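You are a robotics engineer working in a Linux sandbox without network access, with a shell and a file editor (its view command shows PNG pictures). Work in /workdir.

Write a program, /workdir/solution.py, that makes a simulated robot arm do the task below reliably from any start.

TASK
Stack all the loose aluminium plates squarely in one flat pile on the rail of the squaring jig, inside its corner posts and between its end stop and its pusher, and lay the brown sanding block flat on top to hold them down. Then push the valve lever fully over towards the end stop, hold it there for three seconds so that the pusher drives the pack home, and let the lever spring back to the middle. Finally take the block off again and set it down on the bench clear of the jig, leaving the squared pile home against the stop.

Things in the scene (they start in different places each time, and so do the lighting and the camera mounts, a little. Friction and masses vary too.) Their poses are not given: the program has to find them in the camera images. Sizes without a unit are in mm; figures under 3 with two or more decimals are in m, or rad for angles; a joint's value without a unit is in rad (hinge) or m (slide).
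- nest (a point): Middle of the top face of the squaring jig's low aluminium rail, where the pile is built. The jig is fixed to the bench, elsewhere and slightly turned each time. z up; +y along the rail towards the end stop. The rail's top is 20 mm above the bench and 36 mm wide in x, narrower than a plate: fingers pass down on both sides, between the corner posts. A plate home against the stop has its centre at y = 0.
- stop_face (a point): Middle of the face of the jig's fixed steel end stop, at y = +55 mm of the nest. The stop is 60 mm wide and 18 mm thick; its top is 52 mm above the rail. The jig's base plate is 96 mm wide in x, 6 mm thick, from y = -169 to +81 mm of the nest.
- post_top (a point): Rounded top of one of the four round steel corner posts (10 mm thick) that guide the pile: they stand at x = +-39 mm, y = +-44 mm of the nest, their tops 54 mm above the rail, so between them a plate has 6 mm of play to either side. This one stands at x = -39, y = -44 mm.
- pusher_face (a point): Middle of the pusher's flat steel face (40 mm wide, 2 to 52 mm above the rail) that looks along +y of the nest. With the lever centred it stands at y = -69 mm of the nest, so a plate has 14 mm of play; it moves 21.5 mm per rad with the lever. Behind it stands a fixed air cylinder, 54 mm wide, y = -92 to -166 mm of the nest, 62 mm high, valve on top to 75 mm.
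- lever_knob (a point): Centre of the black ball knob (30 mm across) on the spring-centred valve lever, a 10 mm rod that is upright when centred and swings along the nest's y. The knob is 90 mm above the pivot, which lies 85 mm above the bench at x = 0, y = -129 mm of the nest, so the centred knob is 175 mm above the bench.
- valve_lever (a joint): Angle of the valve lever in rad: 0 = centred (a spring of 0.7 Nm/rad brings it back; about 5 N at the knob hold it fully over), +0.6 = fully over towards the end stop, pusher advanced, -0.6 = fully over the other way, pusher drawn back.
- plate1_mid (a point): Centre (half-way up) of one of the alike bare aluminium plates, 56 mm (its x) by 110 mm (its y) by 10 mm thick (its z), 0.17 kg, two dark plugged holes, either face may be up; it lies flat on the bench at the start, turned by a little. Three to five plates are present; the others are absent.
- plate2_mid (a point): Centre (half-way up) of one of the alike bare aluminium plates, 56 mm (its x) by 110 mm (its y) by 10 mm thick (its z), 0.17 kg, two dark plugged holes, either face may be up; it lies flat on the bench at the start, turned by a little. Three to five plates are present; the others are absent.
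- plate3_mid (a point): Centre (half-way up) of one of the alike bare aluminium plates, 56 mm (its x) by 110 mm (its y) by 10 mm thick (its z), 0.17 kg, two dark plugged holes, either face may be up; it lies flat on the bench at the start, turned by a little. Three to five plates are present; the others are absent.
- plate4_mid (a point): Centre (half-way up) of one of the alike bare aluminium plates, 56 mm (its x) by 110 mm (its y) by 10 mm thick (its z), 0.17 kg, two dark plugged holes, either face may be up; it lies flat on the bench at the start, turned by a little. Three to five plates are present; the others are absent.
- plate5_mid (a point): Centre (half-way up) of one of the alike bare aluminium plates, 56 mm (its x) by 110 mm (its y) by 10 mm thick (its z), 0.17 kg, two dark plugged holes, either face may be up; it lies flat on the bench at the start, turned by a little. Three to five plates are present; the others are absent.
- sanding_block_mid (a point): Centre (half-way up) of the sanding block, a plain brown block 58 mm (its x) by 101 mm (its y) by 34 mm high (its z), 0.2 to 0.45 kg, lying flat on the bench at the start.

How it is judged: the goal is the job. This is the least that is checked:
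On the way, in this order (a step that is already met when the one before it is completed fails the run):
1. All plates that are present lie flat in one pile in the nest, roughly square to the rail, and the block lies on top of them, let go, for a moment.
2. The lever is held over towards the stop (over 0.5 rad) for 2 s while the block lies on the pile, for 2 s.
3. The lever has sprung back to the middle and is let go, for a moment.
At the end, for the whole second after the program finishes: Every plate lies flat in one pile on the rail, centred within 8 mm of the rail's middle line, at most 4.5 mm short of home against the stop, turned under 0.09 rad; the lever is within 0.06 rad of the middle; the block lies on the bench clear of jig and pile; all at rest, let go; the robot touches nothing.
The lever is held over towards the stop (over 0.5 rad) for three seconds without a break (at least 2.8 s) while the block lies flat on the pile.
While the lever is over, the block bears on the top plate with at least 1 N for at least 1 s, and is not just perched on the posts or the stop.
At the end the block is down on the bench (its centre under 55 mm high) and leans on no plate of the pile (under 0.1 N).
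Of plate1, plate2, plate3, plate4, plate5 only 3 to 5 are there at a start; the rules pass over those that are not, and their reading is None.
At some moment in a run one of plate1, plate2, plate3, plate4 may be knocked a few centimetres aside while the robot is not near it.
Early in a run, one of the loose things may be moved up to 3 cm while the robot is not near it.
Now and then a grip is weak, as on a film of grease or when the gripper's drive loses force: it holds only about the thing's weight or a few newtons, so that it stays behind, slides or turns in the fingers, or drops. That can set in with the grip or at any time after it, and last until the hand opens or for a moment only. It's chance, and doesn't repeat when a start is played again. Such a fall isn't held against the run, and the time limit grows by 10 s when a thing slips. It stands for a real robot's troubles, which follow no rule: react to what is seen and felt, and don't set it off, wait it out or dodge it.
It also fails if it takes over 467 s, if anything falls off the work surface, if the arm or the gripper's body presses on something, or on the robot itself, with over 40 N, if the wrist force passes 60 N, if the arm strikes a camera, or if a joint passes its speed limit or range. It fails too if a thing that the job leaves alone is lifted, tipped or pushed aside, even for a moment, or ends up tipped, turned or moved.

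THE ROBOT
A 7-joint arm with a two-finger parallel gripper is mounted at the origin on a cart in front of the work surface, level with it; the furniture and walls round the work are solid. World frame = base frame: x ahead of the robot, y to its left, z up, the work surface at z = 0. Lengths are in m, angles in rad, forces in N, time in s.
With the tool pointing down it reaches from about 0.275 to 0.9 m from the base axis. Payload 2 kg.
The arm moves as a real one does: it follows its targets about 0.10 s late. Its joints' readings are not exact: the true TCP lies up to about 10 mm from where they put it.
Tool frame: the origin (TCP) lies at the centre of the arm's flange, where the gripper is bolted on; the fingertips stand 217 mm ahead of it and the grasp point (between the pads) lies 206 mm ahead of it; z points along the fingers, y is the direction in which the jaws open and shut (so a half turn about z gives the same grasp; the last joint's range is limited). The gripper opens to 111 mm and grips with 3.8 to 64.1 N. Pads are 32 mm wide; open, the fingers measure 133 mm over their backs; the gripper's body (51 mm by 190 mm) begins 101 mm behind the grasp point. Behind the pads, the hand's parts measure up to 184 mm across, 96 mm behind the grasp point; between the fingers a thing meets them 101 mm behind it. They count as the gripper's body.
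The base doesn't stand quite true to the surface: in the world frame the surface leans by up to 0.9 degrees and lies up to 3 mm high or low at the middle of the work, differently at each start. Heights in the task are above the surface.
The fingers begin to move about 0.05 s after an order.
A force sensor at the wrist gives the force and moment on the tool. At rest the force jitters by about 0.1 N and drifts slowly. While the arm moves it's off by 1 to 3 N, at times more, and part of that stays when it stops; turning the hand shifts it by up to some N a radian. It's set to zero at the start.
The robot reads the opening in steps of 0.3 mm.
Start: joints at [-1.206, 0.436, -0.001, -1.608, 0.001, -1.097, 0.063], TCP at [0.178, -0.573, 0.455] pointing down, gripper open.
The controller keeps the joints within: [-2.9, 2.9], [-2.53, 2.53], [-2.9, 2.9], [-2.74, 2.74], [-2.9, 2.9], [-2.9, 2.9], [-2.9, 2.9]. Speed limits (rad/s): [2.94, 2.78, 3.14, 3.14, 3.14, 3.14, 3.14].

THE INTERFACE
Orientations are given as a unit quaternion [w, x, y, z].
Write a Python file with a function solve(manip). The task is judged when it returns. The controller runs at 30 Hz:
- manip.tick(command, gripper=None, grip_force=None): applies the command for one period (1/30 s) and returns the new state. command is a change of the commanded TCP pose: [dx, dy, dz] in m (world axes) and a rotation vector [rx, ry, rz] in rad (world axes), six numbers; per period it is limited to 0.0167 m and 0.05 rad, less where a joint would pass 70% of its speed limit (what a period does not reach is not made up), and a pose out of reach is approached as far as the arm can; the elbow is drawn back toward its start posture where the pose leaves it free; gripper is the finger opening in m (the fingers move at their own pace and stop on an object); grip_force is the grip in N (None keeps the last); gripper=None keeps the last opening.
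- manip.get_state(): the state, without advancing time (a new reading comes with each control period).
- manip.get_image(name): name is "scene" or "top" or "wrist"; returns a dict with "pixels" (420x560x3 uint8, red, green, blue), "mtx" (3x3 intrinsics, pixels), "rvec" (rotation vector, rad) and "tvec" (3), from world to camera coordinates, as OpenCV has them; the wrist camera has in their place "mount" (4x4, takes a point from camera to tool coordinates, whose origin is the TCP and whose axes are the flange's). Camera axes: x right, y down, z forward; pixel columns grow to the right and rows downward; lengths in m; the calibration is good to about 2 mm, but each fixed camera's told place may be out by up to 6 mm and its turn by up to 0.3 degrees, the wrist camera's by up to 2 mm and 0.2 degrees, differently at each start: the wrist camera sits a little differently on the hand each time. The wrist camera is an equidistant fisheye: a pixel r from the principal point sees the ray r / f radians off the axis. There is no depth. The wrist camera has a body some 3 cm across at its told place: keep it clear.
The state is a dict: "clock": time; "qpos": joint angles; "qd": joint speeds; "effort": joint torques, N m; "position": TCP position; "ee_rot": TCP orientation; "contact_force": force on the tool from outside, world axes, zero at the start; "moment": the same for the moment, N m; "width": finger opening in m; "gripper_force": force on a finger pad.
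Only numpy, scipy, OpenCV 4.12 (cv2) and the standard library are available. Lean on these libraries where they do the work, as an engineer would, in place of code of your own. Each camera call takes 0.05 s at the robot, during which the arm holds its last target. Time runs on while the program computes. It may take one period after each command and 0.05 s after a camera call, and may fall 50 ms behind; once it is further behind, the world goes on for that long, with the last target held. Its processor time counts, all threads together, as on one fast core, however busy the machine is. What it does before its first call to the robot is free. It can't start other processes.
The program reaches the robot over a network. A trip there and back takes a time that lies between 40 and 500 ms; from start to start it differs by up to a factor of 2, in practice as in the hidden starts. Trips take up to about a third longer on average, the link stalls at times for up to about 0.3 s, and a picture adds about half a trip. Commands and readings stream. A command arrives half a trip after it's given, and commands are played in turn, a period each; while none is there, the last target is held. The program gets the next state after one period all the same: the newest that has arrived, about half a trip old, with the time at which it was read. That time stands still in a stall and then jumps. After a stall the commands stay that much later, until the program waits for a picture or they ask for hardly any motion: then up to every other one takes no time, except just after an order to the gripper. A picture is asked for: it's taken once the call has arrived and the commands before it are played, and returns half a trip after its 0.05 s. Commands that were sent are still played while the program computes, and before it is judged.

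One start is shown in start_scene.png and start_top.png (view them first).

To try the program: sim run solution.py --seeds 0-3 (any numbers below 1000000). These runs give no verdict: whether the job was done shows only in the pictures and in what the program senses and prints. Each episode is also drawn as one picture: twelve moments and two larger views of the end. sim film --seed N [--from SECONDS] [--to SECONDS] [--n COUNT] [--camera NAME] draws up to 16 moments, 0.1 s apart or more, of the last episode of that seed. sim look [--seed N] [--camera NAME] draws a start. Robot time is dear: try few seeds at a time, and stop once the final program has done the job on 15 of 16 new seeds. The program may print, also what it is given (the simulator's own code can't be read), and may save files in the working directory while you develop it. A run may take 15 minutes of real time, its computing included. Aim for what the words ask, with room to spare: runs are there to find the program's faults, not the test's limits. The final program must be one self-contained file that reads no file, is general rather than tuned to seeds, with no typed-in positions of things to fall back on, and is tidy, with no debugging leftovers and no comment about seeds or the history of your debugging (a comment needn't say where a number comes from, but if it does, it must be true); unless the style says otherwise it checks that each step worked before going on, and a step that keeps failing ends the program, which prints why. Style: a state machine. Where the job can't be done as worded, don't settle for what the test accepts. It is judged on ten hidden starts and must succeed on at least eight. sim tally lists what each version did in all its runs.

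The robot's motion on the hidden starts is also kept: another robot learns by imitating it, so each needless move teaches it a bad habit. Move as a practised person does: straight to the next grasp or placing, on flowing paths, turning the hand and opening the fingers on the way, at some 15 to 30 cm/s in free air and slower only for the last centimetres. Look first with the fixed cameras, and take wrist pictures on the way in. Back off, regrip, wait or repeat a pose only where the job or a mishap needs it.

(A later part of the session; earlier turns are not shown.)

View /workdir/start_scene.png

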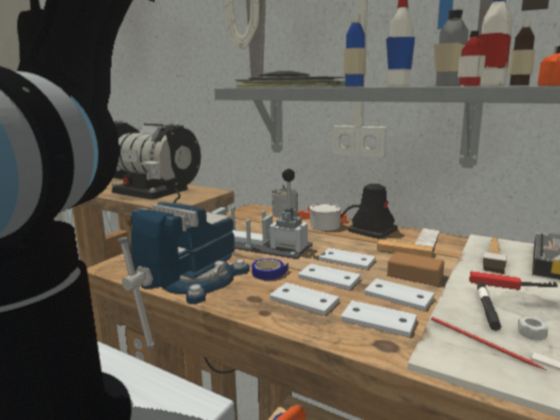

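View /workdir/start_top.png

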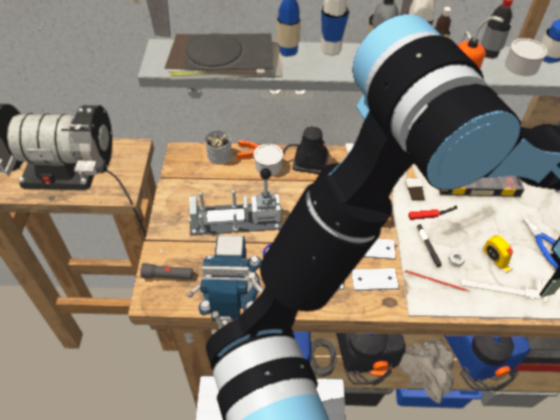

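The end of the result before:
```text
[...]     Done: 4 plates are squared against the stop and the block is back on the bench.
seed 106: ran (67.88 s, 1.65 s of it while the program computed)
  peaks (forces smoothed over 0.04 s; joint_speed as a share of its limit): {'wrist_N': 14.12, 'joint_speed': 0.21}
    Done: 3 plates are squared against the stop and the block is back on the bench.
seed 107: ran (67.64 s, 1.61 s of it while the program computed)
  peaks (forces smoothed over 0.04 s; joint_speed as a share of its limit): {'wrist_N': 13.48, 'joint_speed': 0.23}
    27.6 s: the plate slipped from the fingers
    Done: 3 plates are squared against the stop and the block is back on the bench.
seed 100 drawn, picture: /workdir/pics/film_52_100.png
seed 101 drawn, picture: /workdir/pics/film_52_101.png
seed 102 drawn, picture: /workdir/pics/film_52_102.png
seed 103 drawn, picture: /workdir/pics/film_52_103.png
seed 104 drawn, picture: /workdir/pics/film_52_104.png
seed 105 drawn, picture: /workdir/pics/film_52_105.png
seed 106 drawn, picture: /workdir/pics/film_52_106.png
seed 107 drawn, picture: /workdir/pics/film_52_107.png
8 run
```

```bash
cd /workdir && md5sum solution.py && sim run solution.py --seeds 108-115 2>&1 | tail -80
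```

```bash
cd /workdir && grep -n "print\|seed" solution.py; wc -l solution.py
```

```text
39c35f4d54ddfee91e825cd885b07d82  solution.py
seed 108: ran (87.94 s, 2.62 s of it while the program computed)
  peaks (forces smoothed over 0.04 s; joint_speed as a share of its limit): {'wrist_N': 14.4, 'joint_speed': 0.23}
  printed:
    Done: 5 plates are squared against the stop and the block is back on the bench.
seed 109: ran (80.07 s, 1.57 s of it while the program computed)
  peaks (forces smoothed over 0.04 s; joint_speed as a share of its limit): {'wrist_N': 16.16, 'joint_speed': 0.21}
  printed:
    Done: 4 plates are squared against the stop and the block is back on the bench.
seed 110: ran (61.62 s, 1.57 s of it while the program computed)
  peaks (forces smoothed over 0.04 s; joint_speed as a share of its limit): {'wrist_N': 14.93, 'joint_speed': 0.2}
  printed:
    Done: 3 plates are squared against the stop and the block is back on the bench.
seed 111: ran (85.28 s, 2.0 s of it while the program computed)
  peaks (forces smoothed over 0.04 s; joint_speed as a share of its limit): {'wrist_N': 15.94, 'joint_speed': 0.24}
  printed:
    17.2 s: the plate is not where it was
    Done: 4 plates are squared against the stop and the block is back on the bench.
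seed 112: ran (77.24 s, 1.9 s of it while the program computed)
  peaks (forces smoothed over 0.04 s; joint_speed as a share of its limit): {'wrist_N': 13.49, 'joint_speed': 0.24}
  printed:
    56.3 s: the pack was not driven home
    Done: 3 plates are squared against the stop and the block is back on the bench.
seed 113: ran (82.52 s, 1.93 s of it while the program computed)
  peaks (forces smoothed over 0.04 s; joint_speed as a share of its limit): {'wrist_N': 13.36, 'joint_speed': 0.21}
  printed:
    Done: 5 plates are squared against the stop and the block is back on the bench.
seed 114: ran (85.68 s, 2.13 s of it while the program computed)
  peaks (forces smoothed over 0.04 s; joint_speed as a share of its limit): {'wrist_N': 17.27, 'joint_speed': 0.22}
  printed:
    17.3 s: the plate is not where it was
    Done: 4 plates are squared against the stop and the block is back on the bench.
seed 115: ran (86.54 s, 2.08 s of it while the program computed)
  peaks (forces smoothed over 0.04 s; joint_speed as a share of its limit): {'wrist_N': 13.32, 'joint_speed': 0.24}
  printed:
    60.5 s: the block is not where it was put
    64.0 s: the block is not where it was
    73.2 s: the block is not where it was put
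    Done: 3 plates are squared against the stop and the block is back on the bench.
seed 108 drawn, picture: /workdir/pics/film_60_108.png
seed 109 drawn, picture: /workdir/pics/film_60_109.png
seed 110 drawn, picture: /workdir/pics/film_60_110.png
seed 111 drawn, picture: /workdir/pics/film_60_111.png
seed 112 drawn, picture: /workdir/pics/film_60_112.png
seed 113 drawn, picture: /workdir/pics/film_60_113.png
seed 114 drawn, picture: /workdir/pics/film_60_114.png
seed 115 drawn, picture: /workdir/pics/film_60_115.png
8 run
```

```text
387:    """A filter that weighs the block's footprint against a band around it."""
743:        print(f"{self.arm.state['clock']:.1f} s: {what}")
1172:        print(f"Done: {self.stacked} plates are squared against the stop and the block is back on the bench.")
1180:        print(f"Giving up: {reason}.")
1180 solution.py
```

View /workdir/pics/film_60_112.png

View /workdir/pics/film_60_115.png

```bash
cd /workdir && sed -n 700,1180p solution.py
```

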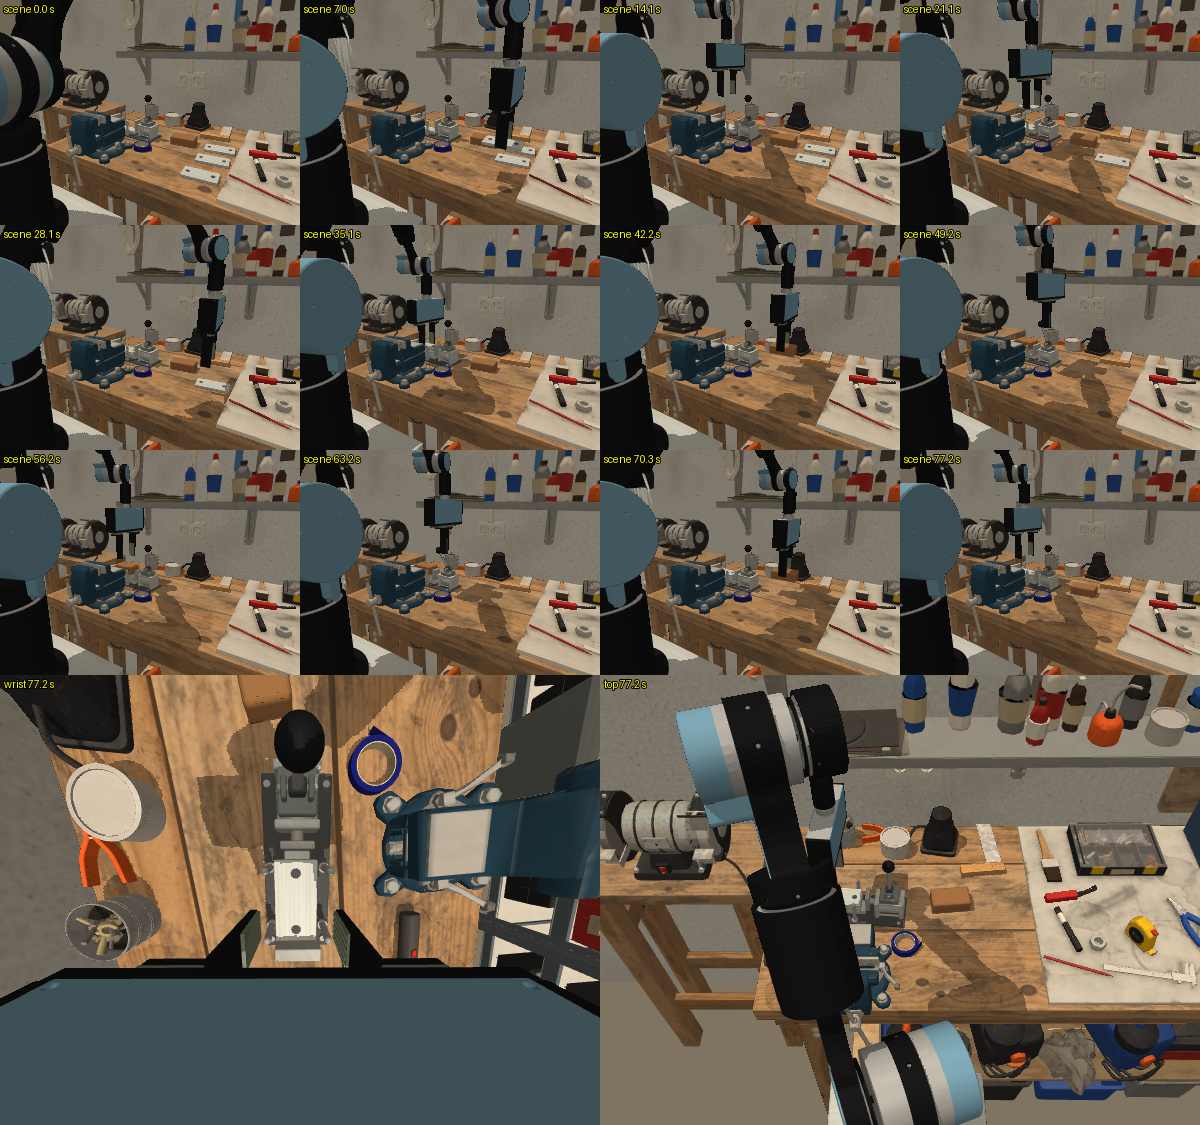

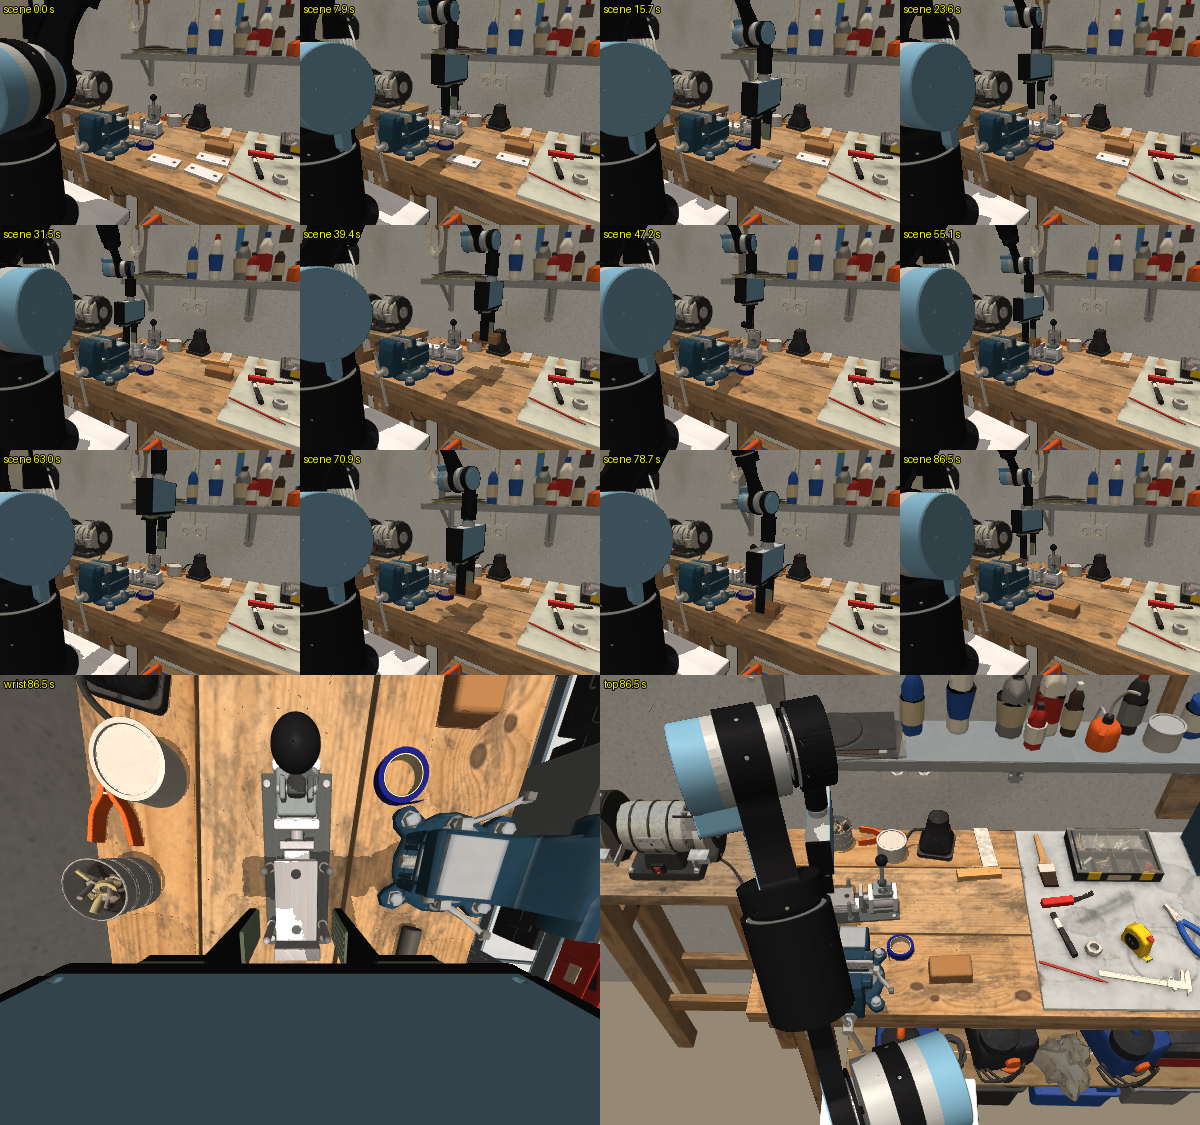

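```text
        hands.append(b)
    return [(hand, FAST) for hand in hands]


# ---------------------------------------------------------------------------------------------------- the job

class Stuck(Exception):
    """A step keeps failing."""


class Job:
    """The state machine: each state is a method that does one step, checks it, and returns the next state.

    survey -> choose -> approach -> measure -> grasp -> assign -> carry -> align -> place -> inspect -> choose ...
    With the block on the pile: push_lever -> check_squared -> grasp ... inspect -> review.
    Mishaps lead through make_room, slide_clear, recover and search back into the cycle.
    """

    def __init__(self, manip):
        self.arm = Arm(manip)
        self.setbacks = Counter()
        self.jig, self.jig_seen_close = None, False
        self.stock = None                       # middle of where the plates lay at first
        self.loose = []                         # plates that are not in the pile
        self.total, self.stacked = FEWEST_PLATES, 0
        self.top_plate = None                   # as last seen, in the frame of the nest
        self.pile_in_doubt = False              # a plate came down over the nest and has not been seen since
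        self.block, self.block_on_pile = None, False
        self.held_over, self.squared = False, False
        self.vacated = []                       # places on the bench, away from the jig, from which things were taken
        self.snags = []                         # where a thing was hemmed in, and the shift that was tried, if any
        self.kind, self.thing = None, None      # what is being fetched, and its pose
        self.clutter, self.plan, self.slide, self.in_hand = NO_CLUTTER, None, None, None
        self.block_in_way = False
        self.to_bench = None                    # where the thing in the hand goes, if not on the pile
        self.last_seen = None                   # where to look first for something that went missing

    def run(self):
        state = self.survey
        while state is not None:
            state = state()

    def setback(self, what, allowed=4):
        print(f"{self.arm.state['clock']:.1f} s: {what}")
        self.setbacks[what] += 1
        if self.setbacks[what] > allowed:
            raise Stuck(f"{what}, {self.setbacks[what]} times")

    # ------------------------------------------------------------------------------------------------ what is known

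    def berth(self, kind):
        """The pose of a thing laid on the pile."""
        return upright(shifted(self.jig, y=kind.berth, z=2 * PLATE[2] * self.stacked + kind.half[2]))

    def destination(self):
        return self.berth(self.kind) if self.to_bench is None else self.to_bench

    def free_place(self, kind, thing, shunned=()):
        """The nearest vacated place with room for the thing and the fingers, or None."""
        boxes = [*self.obstacles(thing), *shunned]
        places = [shifted(place, z=kind.half[2]) for place in self.vacated]
        places = [place for place in places if plan_grasp(kind, place, boxes).room > AMPLE_ROOM - 0.001
                  and room_about(rim_of(kind, place), boxes, NO_CLUTTER) > 0.008]
        return min(places, key=lambda place: apart(place, self.arm.target), default=None)

    def pile_boxes(self):
        height = 2 * PLATE[2] * self.stacked
        return moved(self.jig, [span((-0.030, 0.030), (-0.065, 0.055), (0.0, height))] if height else [])

    def obstacles(self, thing):
        things = [Box(plate, PLATE) for plate in self.loose] + [Box(self.block, BLOCK)] * (self.block is not None)
        return [box for box in things if box.pose is not thing] + moved(self.jig, [BASE, RAIL, LEVER, *JIG_UPRIGHTS])

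    def snags_of(self, thing):
        return [shift for place, shift in self.snags if apart(place, thing) < 0.01]

    def forget(self, plate):
        self.loose = [other for other in self.loose if other is not plate]

    def in_nest(self, thing):
        x, y, _ = local(self.jig, thing[:3, 3])
        return abs(x) < 0.045 and abs(y + 0.007) < 0.06

    def on_bench(self, kind, thing):
        return not leans(thing) and thing[2, 3] - kind.half[2] < self.jig[2, 3] - RAIL_HEIGHT + 0.008

    def level(self, kind, thing):
        """How many plates lie under a thing that sits flat and square in the nest; None if it does not."""
        x, y, z = local(self.jig, thing[:3, 3])
        under = (z - kind.half[2]) / (2 * PLATE[2])
        square = abs(half_turn(yaw_of(thing) - yaw_of(self.jig))) < 0.1 and not leans(thing)
        inside = abs(x) < 0.008 and abs(y + 0.007) < 0.064 - kind.half[1]
        return round(under) if square and inside and abs(under - round(under)) < 0.4 else None

    def locate_jig(self, view, boxes=()):
        boxes = [*boxes, *self.pile_boxes()] + [Box(self.block, BLOCK)] * self.block_on_pile
        if self.jig_seen_close:
            found = refit_jig(view, self.jig, doubt(0.003, 0.003, 0.004, 0.005, 0.01), (6, 3, 2), boxes)
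        else:
            roughly = doubt(0.015, 0.015, 0.01, 0.01, 0.05)
            across = refit_jig(view, self.jig, roughly, (24, 12), boxes).pose
            found = max((refit_jig(view, shifted(upright(across), y=along), roughly, (8, 4, 2), boxes)
                         for along in np.arange(-0.021, 0.022, 0.007)), key=by_support)
        good = found.support > 0.7 and found.edges > 50
        if good:
            self.jig, self.jig_seen_close = found.pose, True
        return good

    def observe(self, expected=()):
        """Takes a wrist picture with the hand empty and brings what is known up to date.

        `expected` are likely poses of plates. Returns the view, the loose plates it shows and the block if it shows it.
        """
        view = self.arm.look()
        over_jig = apart(self.arm.hand, self.jig) < 0.09 and (self.locate_jig(view) or self.jig_seen_close)
        block = find_block(view, self.berth(THE_BLOCK)[2, 3] if over_jig and self.kind is THE_BLOCK else BLOCK[2])
        if over_jig and self.pile_in_doubt:
            expected = [self.berth(A_PLATE), *expected]
        seen = []
        for plate in find_plates(view, expected, [] if block is None else [Box(block, BLOCK + 0.001)]):
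            if not self.in_nest(plate):
                seen.append(plate)
            elif over_jig:
                self.pile_in_doubt = False
                self.top_plate = np.linalg.inv(self.jig) @ plate
                under = self.level(A_PLATE, plate)
                if under in range(MOST_PLATES):
                    self.stacked = under + 1
                else:
                    seen.append(plate)
                    self.stacked = min(self.stacked, max(0, int(self.top_plate[2, 3] / (2 * PLATE[2]))))

        def out_of_sight(old):
            holes = apply(old, HOLES)
            return apart(old, view.eye) > 0.16 or not view.shows(np.r_[holes + 0.01, holes - 0.01]).all()

        self.loose = seen + [old for old in self.loose
                             if out_of_sight(old) and all(apart(old, new) > 0.05 for new in seen)]
        self.total = min(MOST_PLATES, max(self.total, self.stacked + len(seen)))
        if block is not None and (over_jig or not self.in_nest(block)):
            self.block, self.block_on_pile = block, self.level(THE_BLOCK, block) == self.stacked
        return view, seen, block

    # ------------------------------------------------------------------------------------------------ moving

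    def travel_height(self, hand):
        x, y, _ = local(self.jig, hand[:3, 3])
        if y < -0.205:
            return OVER_BENCH
        if hand[0, 3] > HIGH_REACH or (x > -0.04 and y > -0.05):
            return OVER_JIG
        return OVER_LEVER if abs(x) < 0.11 and y < -0.05 else OVER_VISE

    def viewpoint(self, thing):
        """Where the hand stops over a thing; on the bench a little aside, so that the fingers do not hide it."""
        hover = raised(hand_turn(thing), max(self.travel_height(thing), thing[2, 3] + 0.05))
        return hover if apart(hover, self.jig) < 0.25 else shifted(hover, y=0.025)

    def travel(self, end, width=None, trouble=None):
        """Lifts clear and crosses to `end`."""
        start = self.arm.target
        height = self.travel_height(start)
        lifts = start[2, 3] < height - 0.01
        legs = [(raised(start, height), BRISK)] if lifts else []
        legs += route(self.jig, legs[0][0] if lifts else start, end, 0.0 if self.jig_seen_close else 0.015)
        return self.arm.glide(legs, width, trouble=trouble, width_after=int(lifts))

    def lower(self, goal, width=None, slow_for=0.013, trouble=lambda: False):
        """Comes down on `goal` along its own axis. Returns False if the hand met something on the way."""
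        arm, rest = self.arm, self.arm.force
        lined_up = max(slow_for + 0.01, 0.65 * (arm.target[2, 3] - goal[2, 3]))
        if apart(goal, self.jig) < 0.15:
            lined_up = max(lined_up, self.jig[2, 3] + 0.075 - goal[2, 3])
        legs = [(shifted(goal, z=lined_up), BRISK), (shifted(goal, z=slow_for), BRISK), (goal, GENTLE)]
        return arm.glide(legs, width, blend=0.4, trouble=lambda: np.linalg.norm(arm.force - rest) > 12 or trouble())

    def back_off(self):
        self.arm.glide([(shifted(self.arm.hand, z=0.002), FAST)], blend=0.15)
        self.arm.glide([(raised(self.arm.target, self.travel_height(self.arm.target)), BRISK)])

    def dropped(self):
        return self.arm.state["width"] < 2 * self.kind.half[0] - SQUEEZE / 2

    def open_width(self):
        return 2 * (self.kind.half[0] + JAW_GAP)

    # ------------------------------------------------------------------------------------------------ states

    def survey(self):
        """Finds the loose things with the scene camera and the jig with the top camera."""
        scene = self.arm.look("scene")
        self.loose, self.jig = find_plates(scene), find_jig(self.arm.look("top"))
        if not self.loose or self.jig is None:
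            self.setback("the fixed cameras do not show the plates and the jig", 2)
            return self.survey
        self.total = min(MOST_PLATES, max(self.total, len(self.loose)))
        self.stock = pose(np.mean([plate[:3, 3] for plate in self.loose], axis=0))
        self.block = spot_block(scene, self.stock[:3, 3])
        return self.choose

    def choose(self):
        """Decides what comes next."""
        def rank(plate):
            room = plan_grasp(A_PLATE, plate, self.obstacles(plate)).room
            return (not self.in_nest(plate), room < LEAST_ROOM, len(self.snags_of(plate)), not leans(plate),
                    apart(plate, self.arm.target))

        if self.loose or self.stacked < self.total:
            self.squared = False
            if not (self.block_on_pile or self.block_in_way):
                self.kind, self.thing = A_PLATE, min(self.loose, key=rank, default=None)
                return self.approach if self.loose else self.search
        elif self.block_on_pile and not self.squared:
            return self.push_lever
        self.kind, self.thing = THE_BLOCK, self.block
        return self.search if self.block is None else self.approach

    def approach(self):
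        """Goes to a point over the thing, opening the fingers on the way."""
        if self.thing[0, 3] > LOW_REACH:
            raise Stuck(f"the {self.kind.name} lies too far under the shelf to be taken from above")
        self.travel(self.viewpoint(self.thing), self.open_width())
        return self.measure

    def measure(self):
        """Measures the thing from just above it and plans the grasp."""
        kind = self.kind
        view, plates, block = self.observe([self.thing] if kind is A_PLATE and leans(self.thing) else [])
        seen = plates if kind is A_PLATE else [block] * (block is not None)
        seen = [thing for thing in seen if apart(thing, self.thing) < 0.07]
        if not seen:
            self.setback(f"the {kind.name} is not where it was")
            self.forget(self.thing)
            self.last_seen = self.thing
            return self.search
        if kind is THE_BLOCK and self.loose and not (self.block_on_pile or self.block_in_way):
            return self.choose
        nearest = min(seen, key=lambda thing: apart(thing, self.thing))
        uppermost = max((thing for thing in seen if apart(thing, nearest) < 0.05), key=lambda thing: thing[2, 3])
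        strayed, self.thing = apart(uppermost, self.thing) > 0.02, uppermost
        if kind is A_PLATE and strayed and holes_show(view, self.thing).min() < 0.4:
            self.setback("the plate has moved and is partly hidden")
            return self.approach
        boxes, self.clutter = self.obstacles(self.thing), NO_CLUTTER
        if self.on_bench(kind, self.thing):
            under = apply(self.thing, (0, 0, -kind.half[2]))
            self.clutter = find_clutter(view, under, [*boxes, Box(self.thing, kind.half)])
        self.plan = plan_grasp(kind, self.thing, boxes, self.clutter)
        if self.plan.room >= LEAST_ROOM:
            return self.grasp
        self.setback(f"the {kind.name} leaves no room for the fingers", 8)
        return self.make_room

    def make_room(self):
        """Picks a way to free a hemmed-in thing: move the block away, take other plates first, or slide it."""
        kind, thing, boxes = self.kind, self.thing, self.obstacles(self.thing)
        if kind is A_PLATE:
            if (plan_grasp(kind, thing, [box for box in boxes if box.pose is not self.block], self.clutter).room
                    > LEAST_ROOM and self.free_place(THE_BLOCK, self.block, [Box(self.block, BLOCK)]) is not None):
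                self.block_in_way = True
                return self.choose
            if not self.in_nest(thing) and any(plan_grasp(kind, other, self.obstacles(other)).room > AMPLE_ROOM
                                               for other in self.loose if other is not thing):
                self.snags.append((thing, np.zeros(3)))
                return self.choose
        self.slide = plan_slide(kind, thing, boxes, self.clutter, self.snags_of(thing))
        if self.slide is not None and not self.in_nest(thing):
            return self.slide_clear
        self.snags.append((thing, np.zeros(3)))
        return self.grasp if self.plan.room > LEAST_ROOM / 2 else self.choose

    def slide_clear(self):
        """Sets the fingertips lightly on a hemmed-in thing and draws it into the open."""
        arm, start, (top, shift) = self.arm, self.thing.copy(), self.slide
        if not self.lower(top, NEARLY_SHUT):
            self.back_off()
            return self.approach
        arm.pause(0.5)
        rest = arm.force
        for _ in range(150):
            arm.step(shifted(arm.target, z=-0.00007))
            if arm.force[2] - rest[2] > 2.5:
                arm.step(raised(arm.target, arm.hand[2, 3] - 0.0007))
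                arm.glide([(pose(shift) @ arm.target, 0.03)], trouble=lambda: arm.force[2] - rest[2] > 30)
                self.thing[:3, 3] += shift
                break
        self.snags.append((start, shift))               # this only counts if the thing is found there again
        return self.approach

    def grasp(self):
        """Comes down round the thing and closes the fingers until they are felt to hold it."""
        arm, kind, rest = self.arm, self.kind, self.arm.force
        if not self.lower(self.plan.hand, self.plan.width, 0.013 if self.plan.room > AMPLE_ROOM else 0.035):
            self.setback("the fingers met something")
            self.back_off()
            return self.approach
        # The arm stops a millimetre short; ask no more of it, or it will press the thing on the bench.
        arm.step(shifted(arm.target, z=0.001), 2 * kind.half[0] - SQUEEZE, kind.grip)
        deadline, eased = arm.state["clock"] + 2.0, False
        while arm.state["clock"] < deadline and not self.dropped():
            if arm.force[2] - rest[2] > 6 and not eased:
                arm.step(shifted(arm.target, z=0.002))
                eased = True
            if abs(arm.state["width"] - 2 * kind.half[0]) < 0.002 and arm.state["gripper_force"] > 0.6 * kind.grip:
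                self.in_hand = pose((0.0, *local(arm.hand, self.thing[:3, 3])[1:]))
                return self.assign
            arm.step()
        self.setback(f"the grip on the {kind.name} did not take", 6)
        arm.pause(0.3, self.plan.width)
        return self.approach

    def assign(self):
        """Decides where the thing in the hand goes."""
        kind, thing = self.kind, self.thing
        self.to_bench = None
        if kind is THE_BLOCK and (self.squared or self.block_on_pile or self.block_in_way):
            self.to_bench = self.free_place(kind, thing, [Box(thing, BLOCK)] * self.block_in_way)
            if self.to_bench is None:
                raise Stuck("there is no free place on the bench for the block")
        if self.on_bench(kind, thing) and apart(thing, self.jig) > 0.24 and self.plan.room > AMPLE_ROOM:
            self.vacated.append(shifted(upright(hand_turn(thing)), z=-kind.half[2]))
        self.block_on_pile = False
        self.forget(thing)
        return self.carry

    def carry(self):
        """Takes the thing to a point over its place."""
        place = self.destination()
        arrived = self.travel(raised(place, self.travel_height(place)), trouble=self.dropped)
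        return self.align if arrived else self.recover

    def align(self):
        """Measures, in one picture, how the thing sits in the hand and where the jig is."""
        arm, kind = self.arm, self.kind
        view = arm.look()
        if self.dropped():
            return self.recover
        expected = arm.hand @ self.in_hand
        held = fit(view, kind.outline, expected, np.array([0.002, 0.006, 0.003, 0.02, 0.01, 0.01]), (6, 3, 2))
        if held.support < 0.65:
            loosely = np.array([0.002, 0.02, 0.01, 0.3, 0.1, 0.01])
            held = max((fit(view, kind.outline, expected @ pose((0, slide, 0), (turn, 0, 0)), loosely, (12, 5, 2))
                        for slide, turn in product((0.0, -0.015, 0.015), (0.0, -0.3, 0.3))), key=by_support)
        highest = self.in_hand[2, 3] + 0.002            # a slip can only let the thing down
        self.in_hand = np.linalg.inv(arm.hand) @ held.pose
        self.in_hand[2, 3] = min(self.in_hand[2, 3], highest)
        if self.to_bench is not None:
            return self.place
        if held.support < 0.5 or abs(self.in_hand[1, 3]) > 0.013:
            self.setback(f"the {kind.name} has shifted in the fingers")
            self.to_bench = self.free_place(kind, self.block if kind is THE_BLOCK else None)
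            return self.carry
        if not (self.locate_jig(view, [Box(held.pose, kind.half + 0.002)]) or self.jig_seen_close):
            self.setback("the wrist camera does not show the jig", 2)
            arm.glide([(shifted(arm.target, x=0.04, z=0.03), BRISK)])
            return self.align
        return self.place

    def place(self):
        """Lowers the thing onto its place and lets go."""
        arm, kind, place = self.arm, self.kind, self.destination()
        goal = shifted(place, *([0.0, 0.0, kind.gap] - self.in_hand[:3, 3]))
        if not self.lower(goal, trouble=self.dropped):
            if self.dropped():
                return self.recover
            if arm.hand[2, 3] > goal[2, 3] + 0.005:
                self.setback(f"the {kind.name} met something above its place")
                self.back_off()
                return self.align
        arm.pause(0.07)
        arm.pause(0.17, self.open_width())
        self.last_seen, self.pile_in_doubt = place, kind is A_PLATE and self.to_bench is None
        self.block_in_way = False
        return self.inspect

    def inspect(self):
        """Rises from the thing just let go and sees that it lies as it should."""
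        arm, kind, before = self.arm, self.kind, self.stacked
        height = self.travel_height(arm.target) + 0.045 * (kind is THE_BLOCK and self.to_bench is None)
        arm.glide([(raised(arm.target, height), BRISK)], blend=0.4)
        _, _, block = self.observe()
        if self.pile_in_doubt or (kind is THE_BLOCK and block is None):
            self.setback(f"the {kind.name} is not where it was put")
            return self.search
        self.last_seen = None
        if self.to_bench is None and not (self.block_on_pile or self.stacked > before):
            self.setback(f"the {kind.name} does not sit on the pile")
        return self.review if self.squared and self.on_bench(THE_BLOCK, self.block) else self.choose

    def recover(self):
        """The thing has left the fingers: it stayed behind, or it fell on the way."""
        hand = self.arm.hand
        self.setback(f"the {self.kind.name} slipped from the fingers", 8)
        if apart(hand, self.thing) < 0.03:
            self.loose += [self.thing] * (self.kind is A_PLATE)
            return self.approach
        self.last_seen, self.pile_in_doubt = hand, self.kind is A_PLATE and apart(hand, self.jig) < 0.15
        return self.search

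    def search(self):
        """Looks from high up for a thing that is missing: where it was last, then over the rest of the bench."""
        places = [self.last_seen] * (self.last_seen is not None) + [self.jig, shifted(self.jig, y=-0.16), self.stock]
        self.last_seen = None
        for place in places:
            end = reined_in(shifted(flat_pose(place[:3, 3], yaw_of(self.jig)), y=0.04), OVER_LEVER)
            self.travel(end, 0.1)
            _, _, block = self.observe()
            all_plates = self.stacked + len(self.loose) >= self.total
            if all_plates if self.kind is A_PLATE else block is not None:
                self.pile_in_doubt = False
                return self.choose
        self.setback(f"the {self.kind.name} cannot be found", 1)
        return self.choose if self.kind is A_PLATE and self.loose and not self.pile_in_doubt else self.search

    def push_lever(self):
        """Pushes the knob over with the sides of the closed fingers, holds it, and lets it come back."""
        arm, rest = self.arm, self.arm.force

        def behind_knob(angle, gap=0.0):
            knob = PIVOT + LEVER_LENGTH * np.array([0.0, np.sin(angle), np.cos(angle)])
            return flat_pose(apply(self.jig, knob - [0.0, KNOB_RADIUS + PAD_HALF + gap, 0.007]), yaw_of(self.jig))

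        def push():
            return (rest - arm.force) @ self.jig[:3, 1]

        ready = behind_knob(0.0, 0.012)
        above = shifted(ready, z=0.045)
        ahead = shifted(above, y=0.11)
        stroke = [(behind_knob(angle), 0.09) for angle in np.linspace(0.0, LEVER_OVER - 0.04, 5)]
        arm.glide([(ahead, BRISK), (above, FAST), (ready, BRISK), *stroke], 0.0, blend=0.4)
        for _ in range(50):                             # on until the lever's own stop is felt
            arm.step(shifted(arm.target, y=0.00015))
            if push() > 9:
                arm.step(shifted(arm.target, y=local(arm.target, arm.hand[:3, 3])[1] + 0.001))
                break
        pushes, until = [], arm.state["clock"] + HOLD_TIME
        while arm.state["clock"] < until:
            arm.step()
            pushes.append(push())
        self.held_over = min(pushes) > 2.0 and local(behind_knob(0.52), arm.hand[:3, 3])[1] > 0
        legs = [(behind_knob(angle), BRISK) for angle in (0.4, 0.2, 0.0)]
        legs += [(ready, BRISK), (above, BRISK), (ahead, FAST), (self.viewpoint(self.block), BRISK)]
        arm.glide(legs, self.open_width(), blend=0.4, width_after=5)
        return self.check_squared

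    def check_squared(self):
        """Sees that the lever is back in the middle and the pack is home, and plans the grasp of the block."""
        view, _, block = self.observe()
        if block is None or not self.block_on_pile:
            self.setback("the block does not sit on the pile")
            return self.search if block is None else self.choose
        knob = fit(view, knob_outline, self.jig, doubt(0.002, 0.01, 0.002, 0.001, 0.001), (12, 3))
        if knob.support < 0.6 or apart(knob.pose, self.jig) > 0.005:
            self.setback("the lever is not back in the middle", 2)
            return self.push_lever
        if not (self.held_over and pack_is_home(view, self.jig)):
            self.setback("the pack was not driven home", 2)
            return self.push_lever
        self.squared, self.thing, self.plan = True, block, plan_grasp(THE_BLOCK, block, self.obstacles(block))
        return self.grasp

    def review(self):
        """Looks at the bare pile, which may have been disturbed since it was squared."""
        self.travel(raised(shifted(self.jig, y=0.005), OVER_JIG))
        self.top_plate = None
        view, _, _ = self.observe([shifted(self.jig, y=-0.001, z=(2 * self.stacked - 1) * PLATE[2])])
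        top_is_home = self.top_plate is None or (self.top_plate[1, 3] > -0.0035
                                                 and abs(half_turn(yaw_of(self.top_plate))) < 0.06)
        if self.loose or not (top_is_home and pack_is_home(view, self.jig)):
            self.setback("the pile is no longer home", 1)
            self.squared = False
            return self.choose
        print(f"Done: {self.stacked} plates are squared against the stop and the block is back on the bench.")
        return None


def solve(manip):
    try:
        Job(manip).run()
    except Stuck as reason:
        print(f"Giving up: {reason}.")
```

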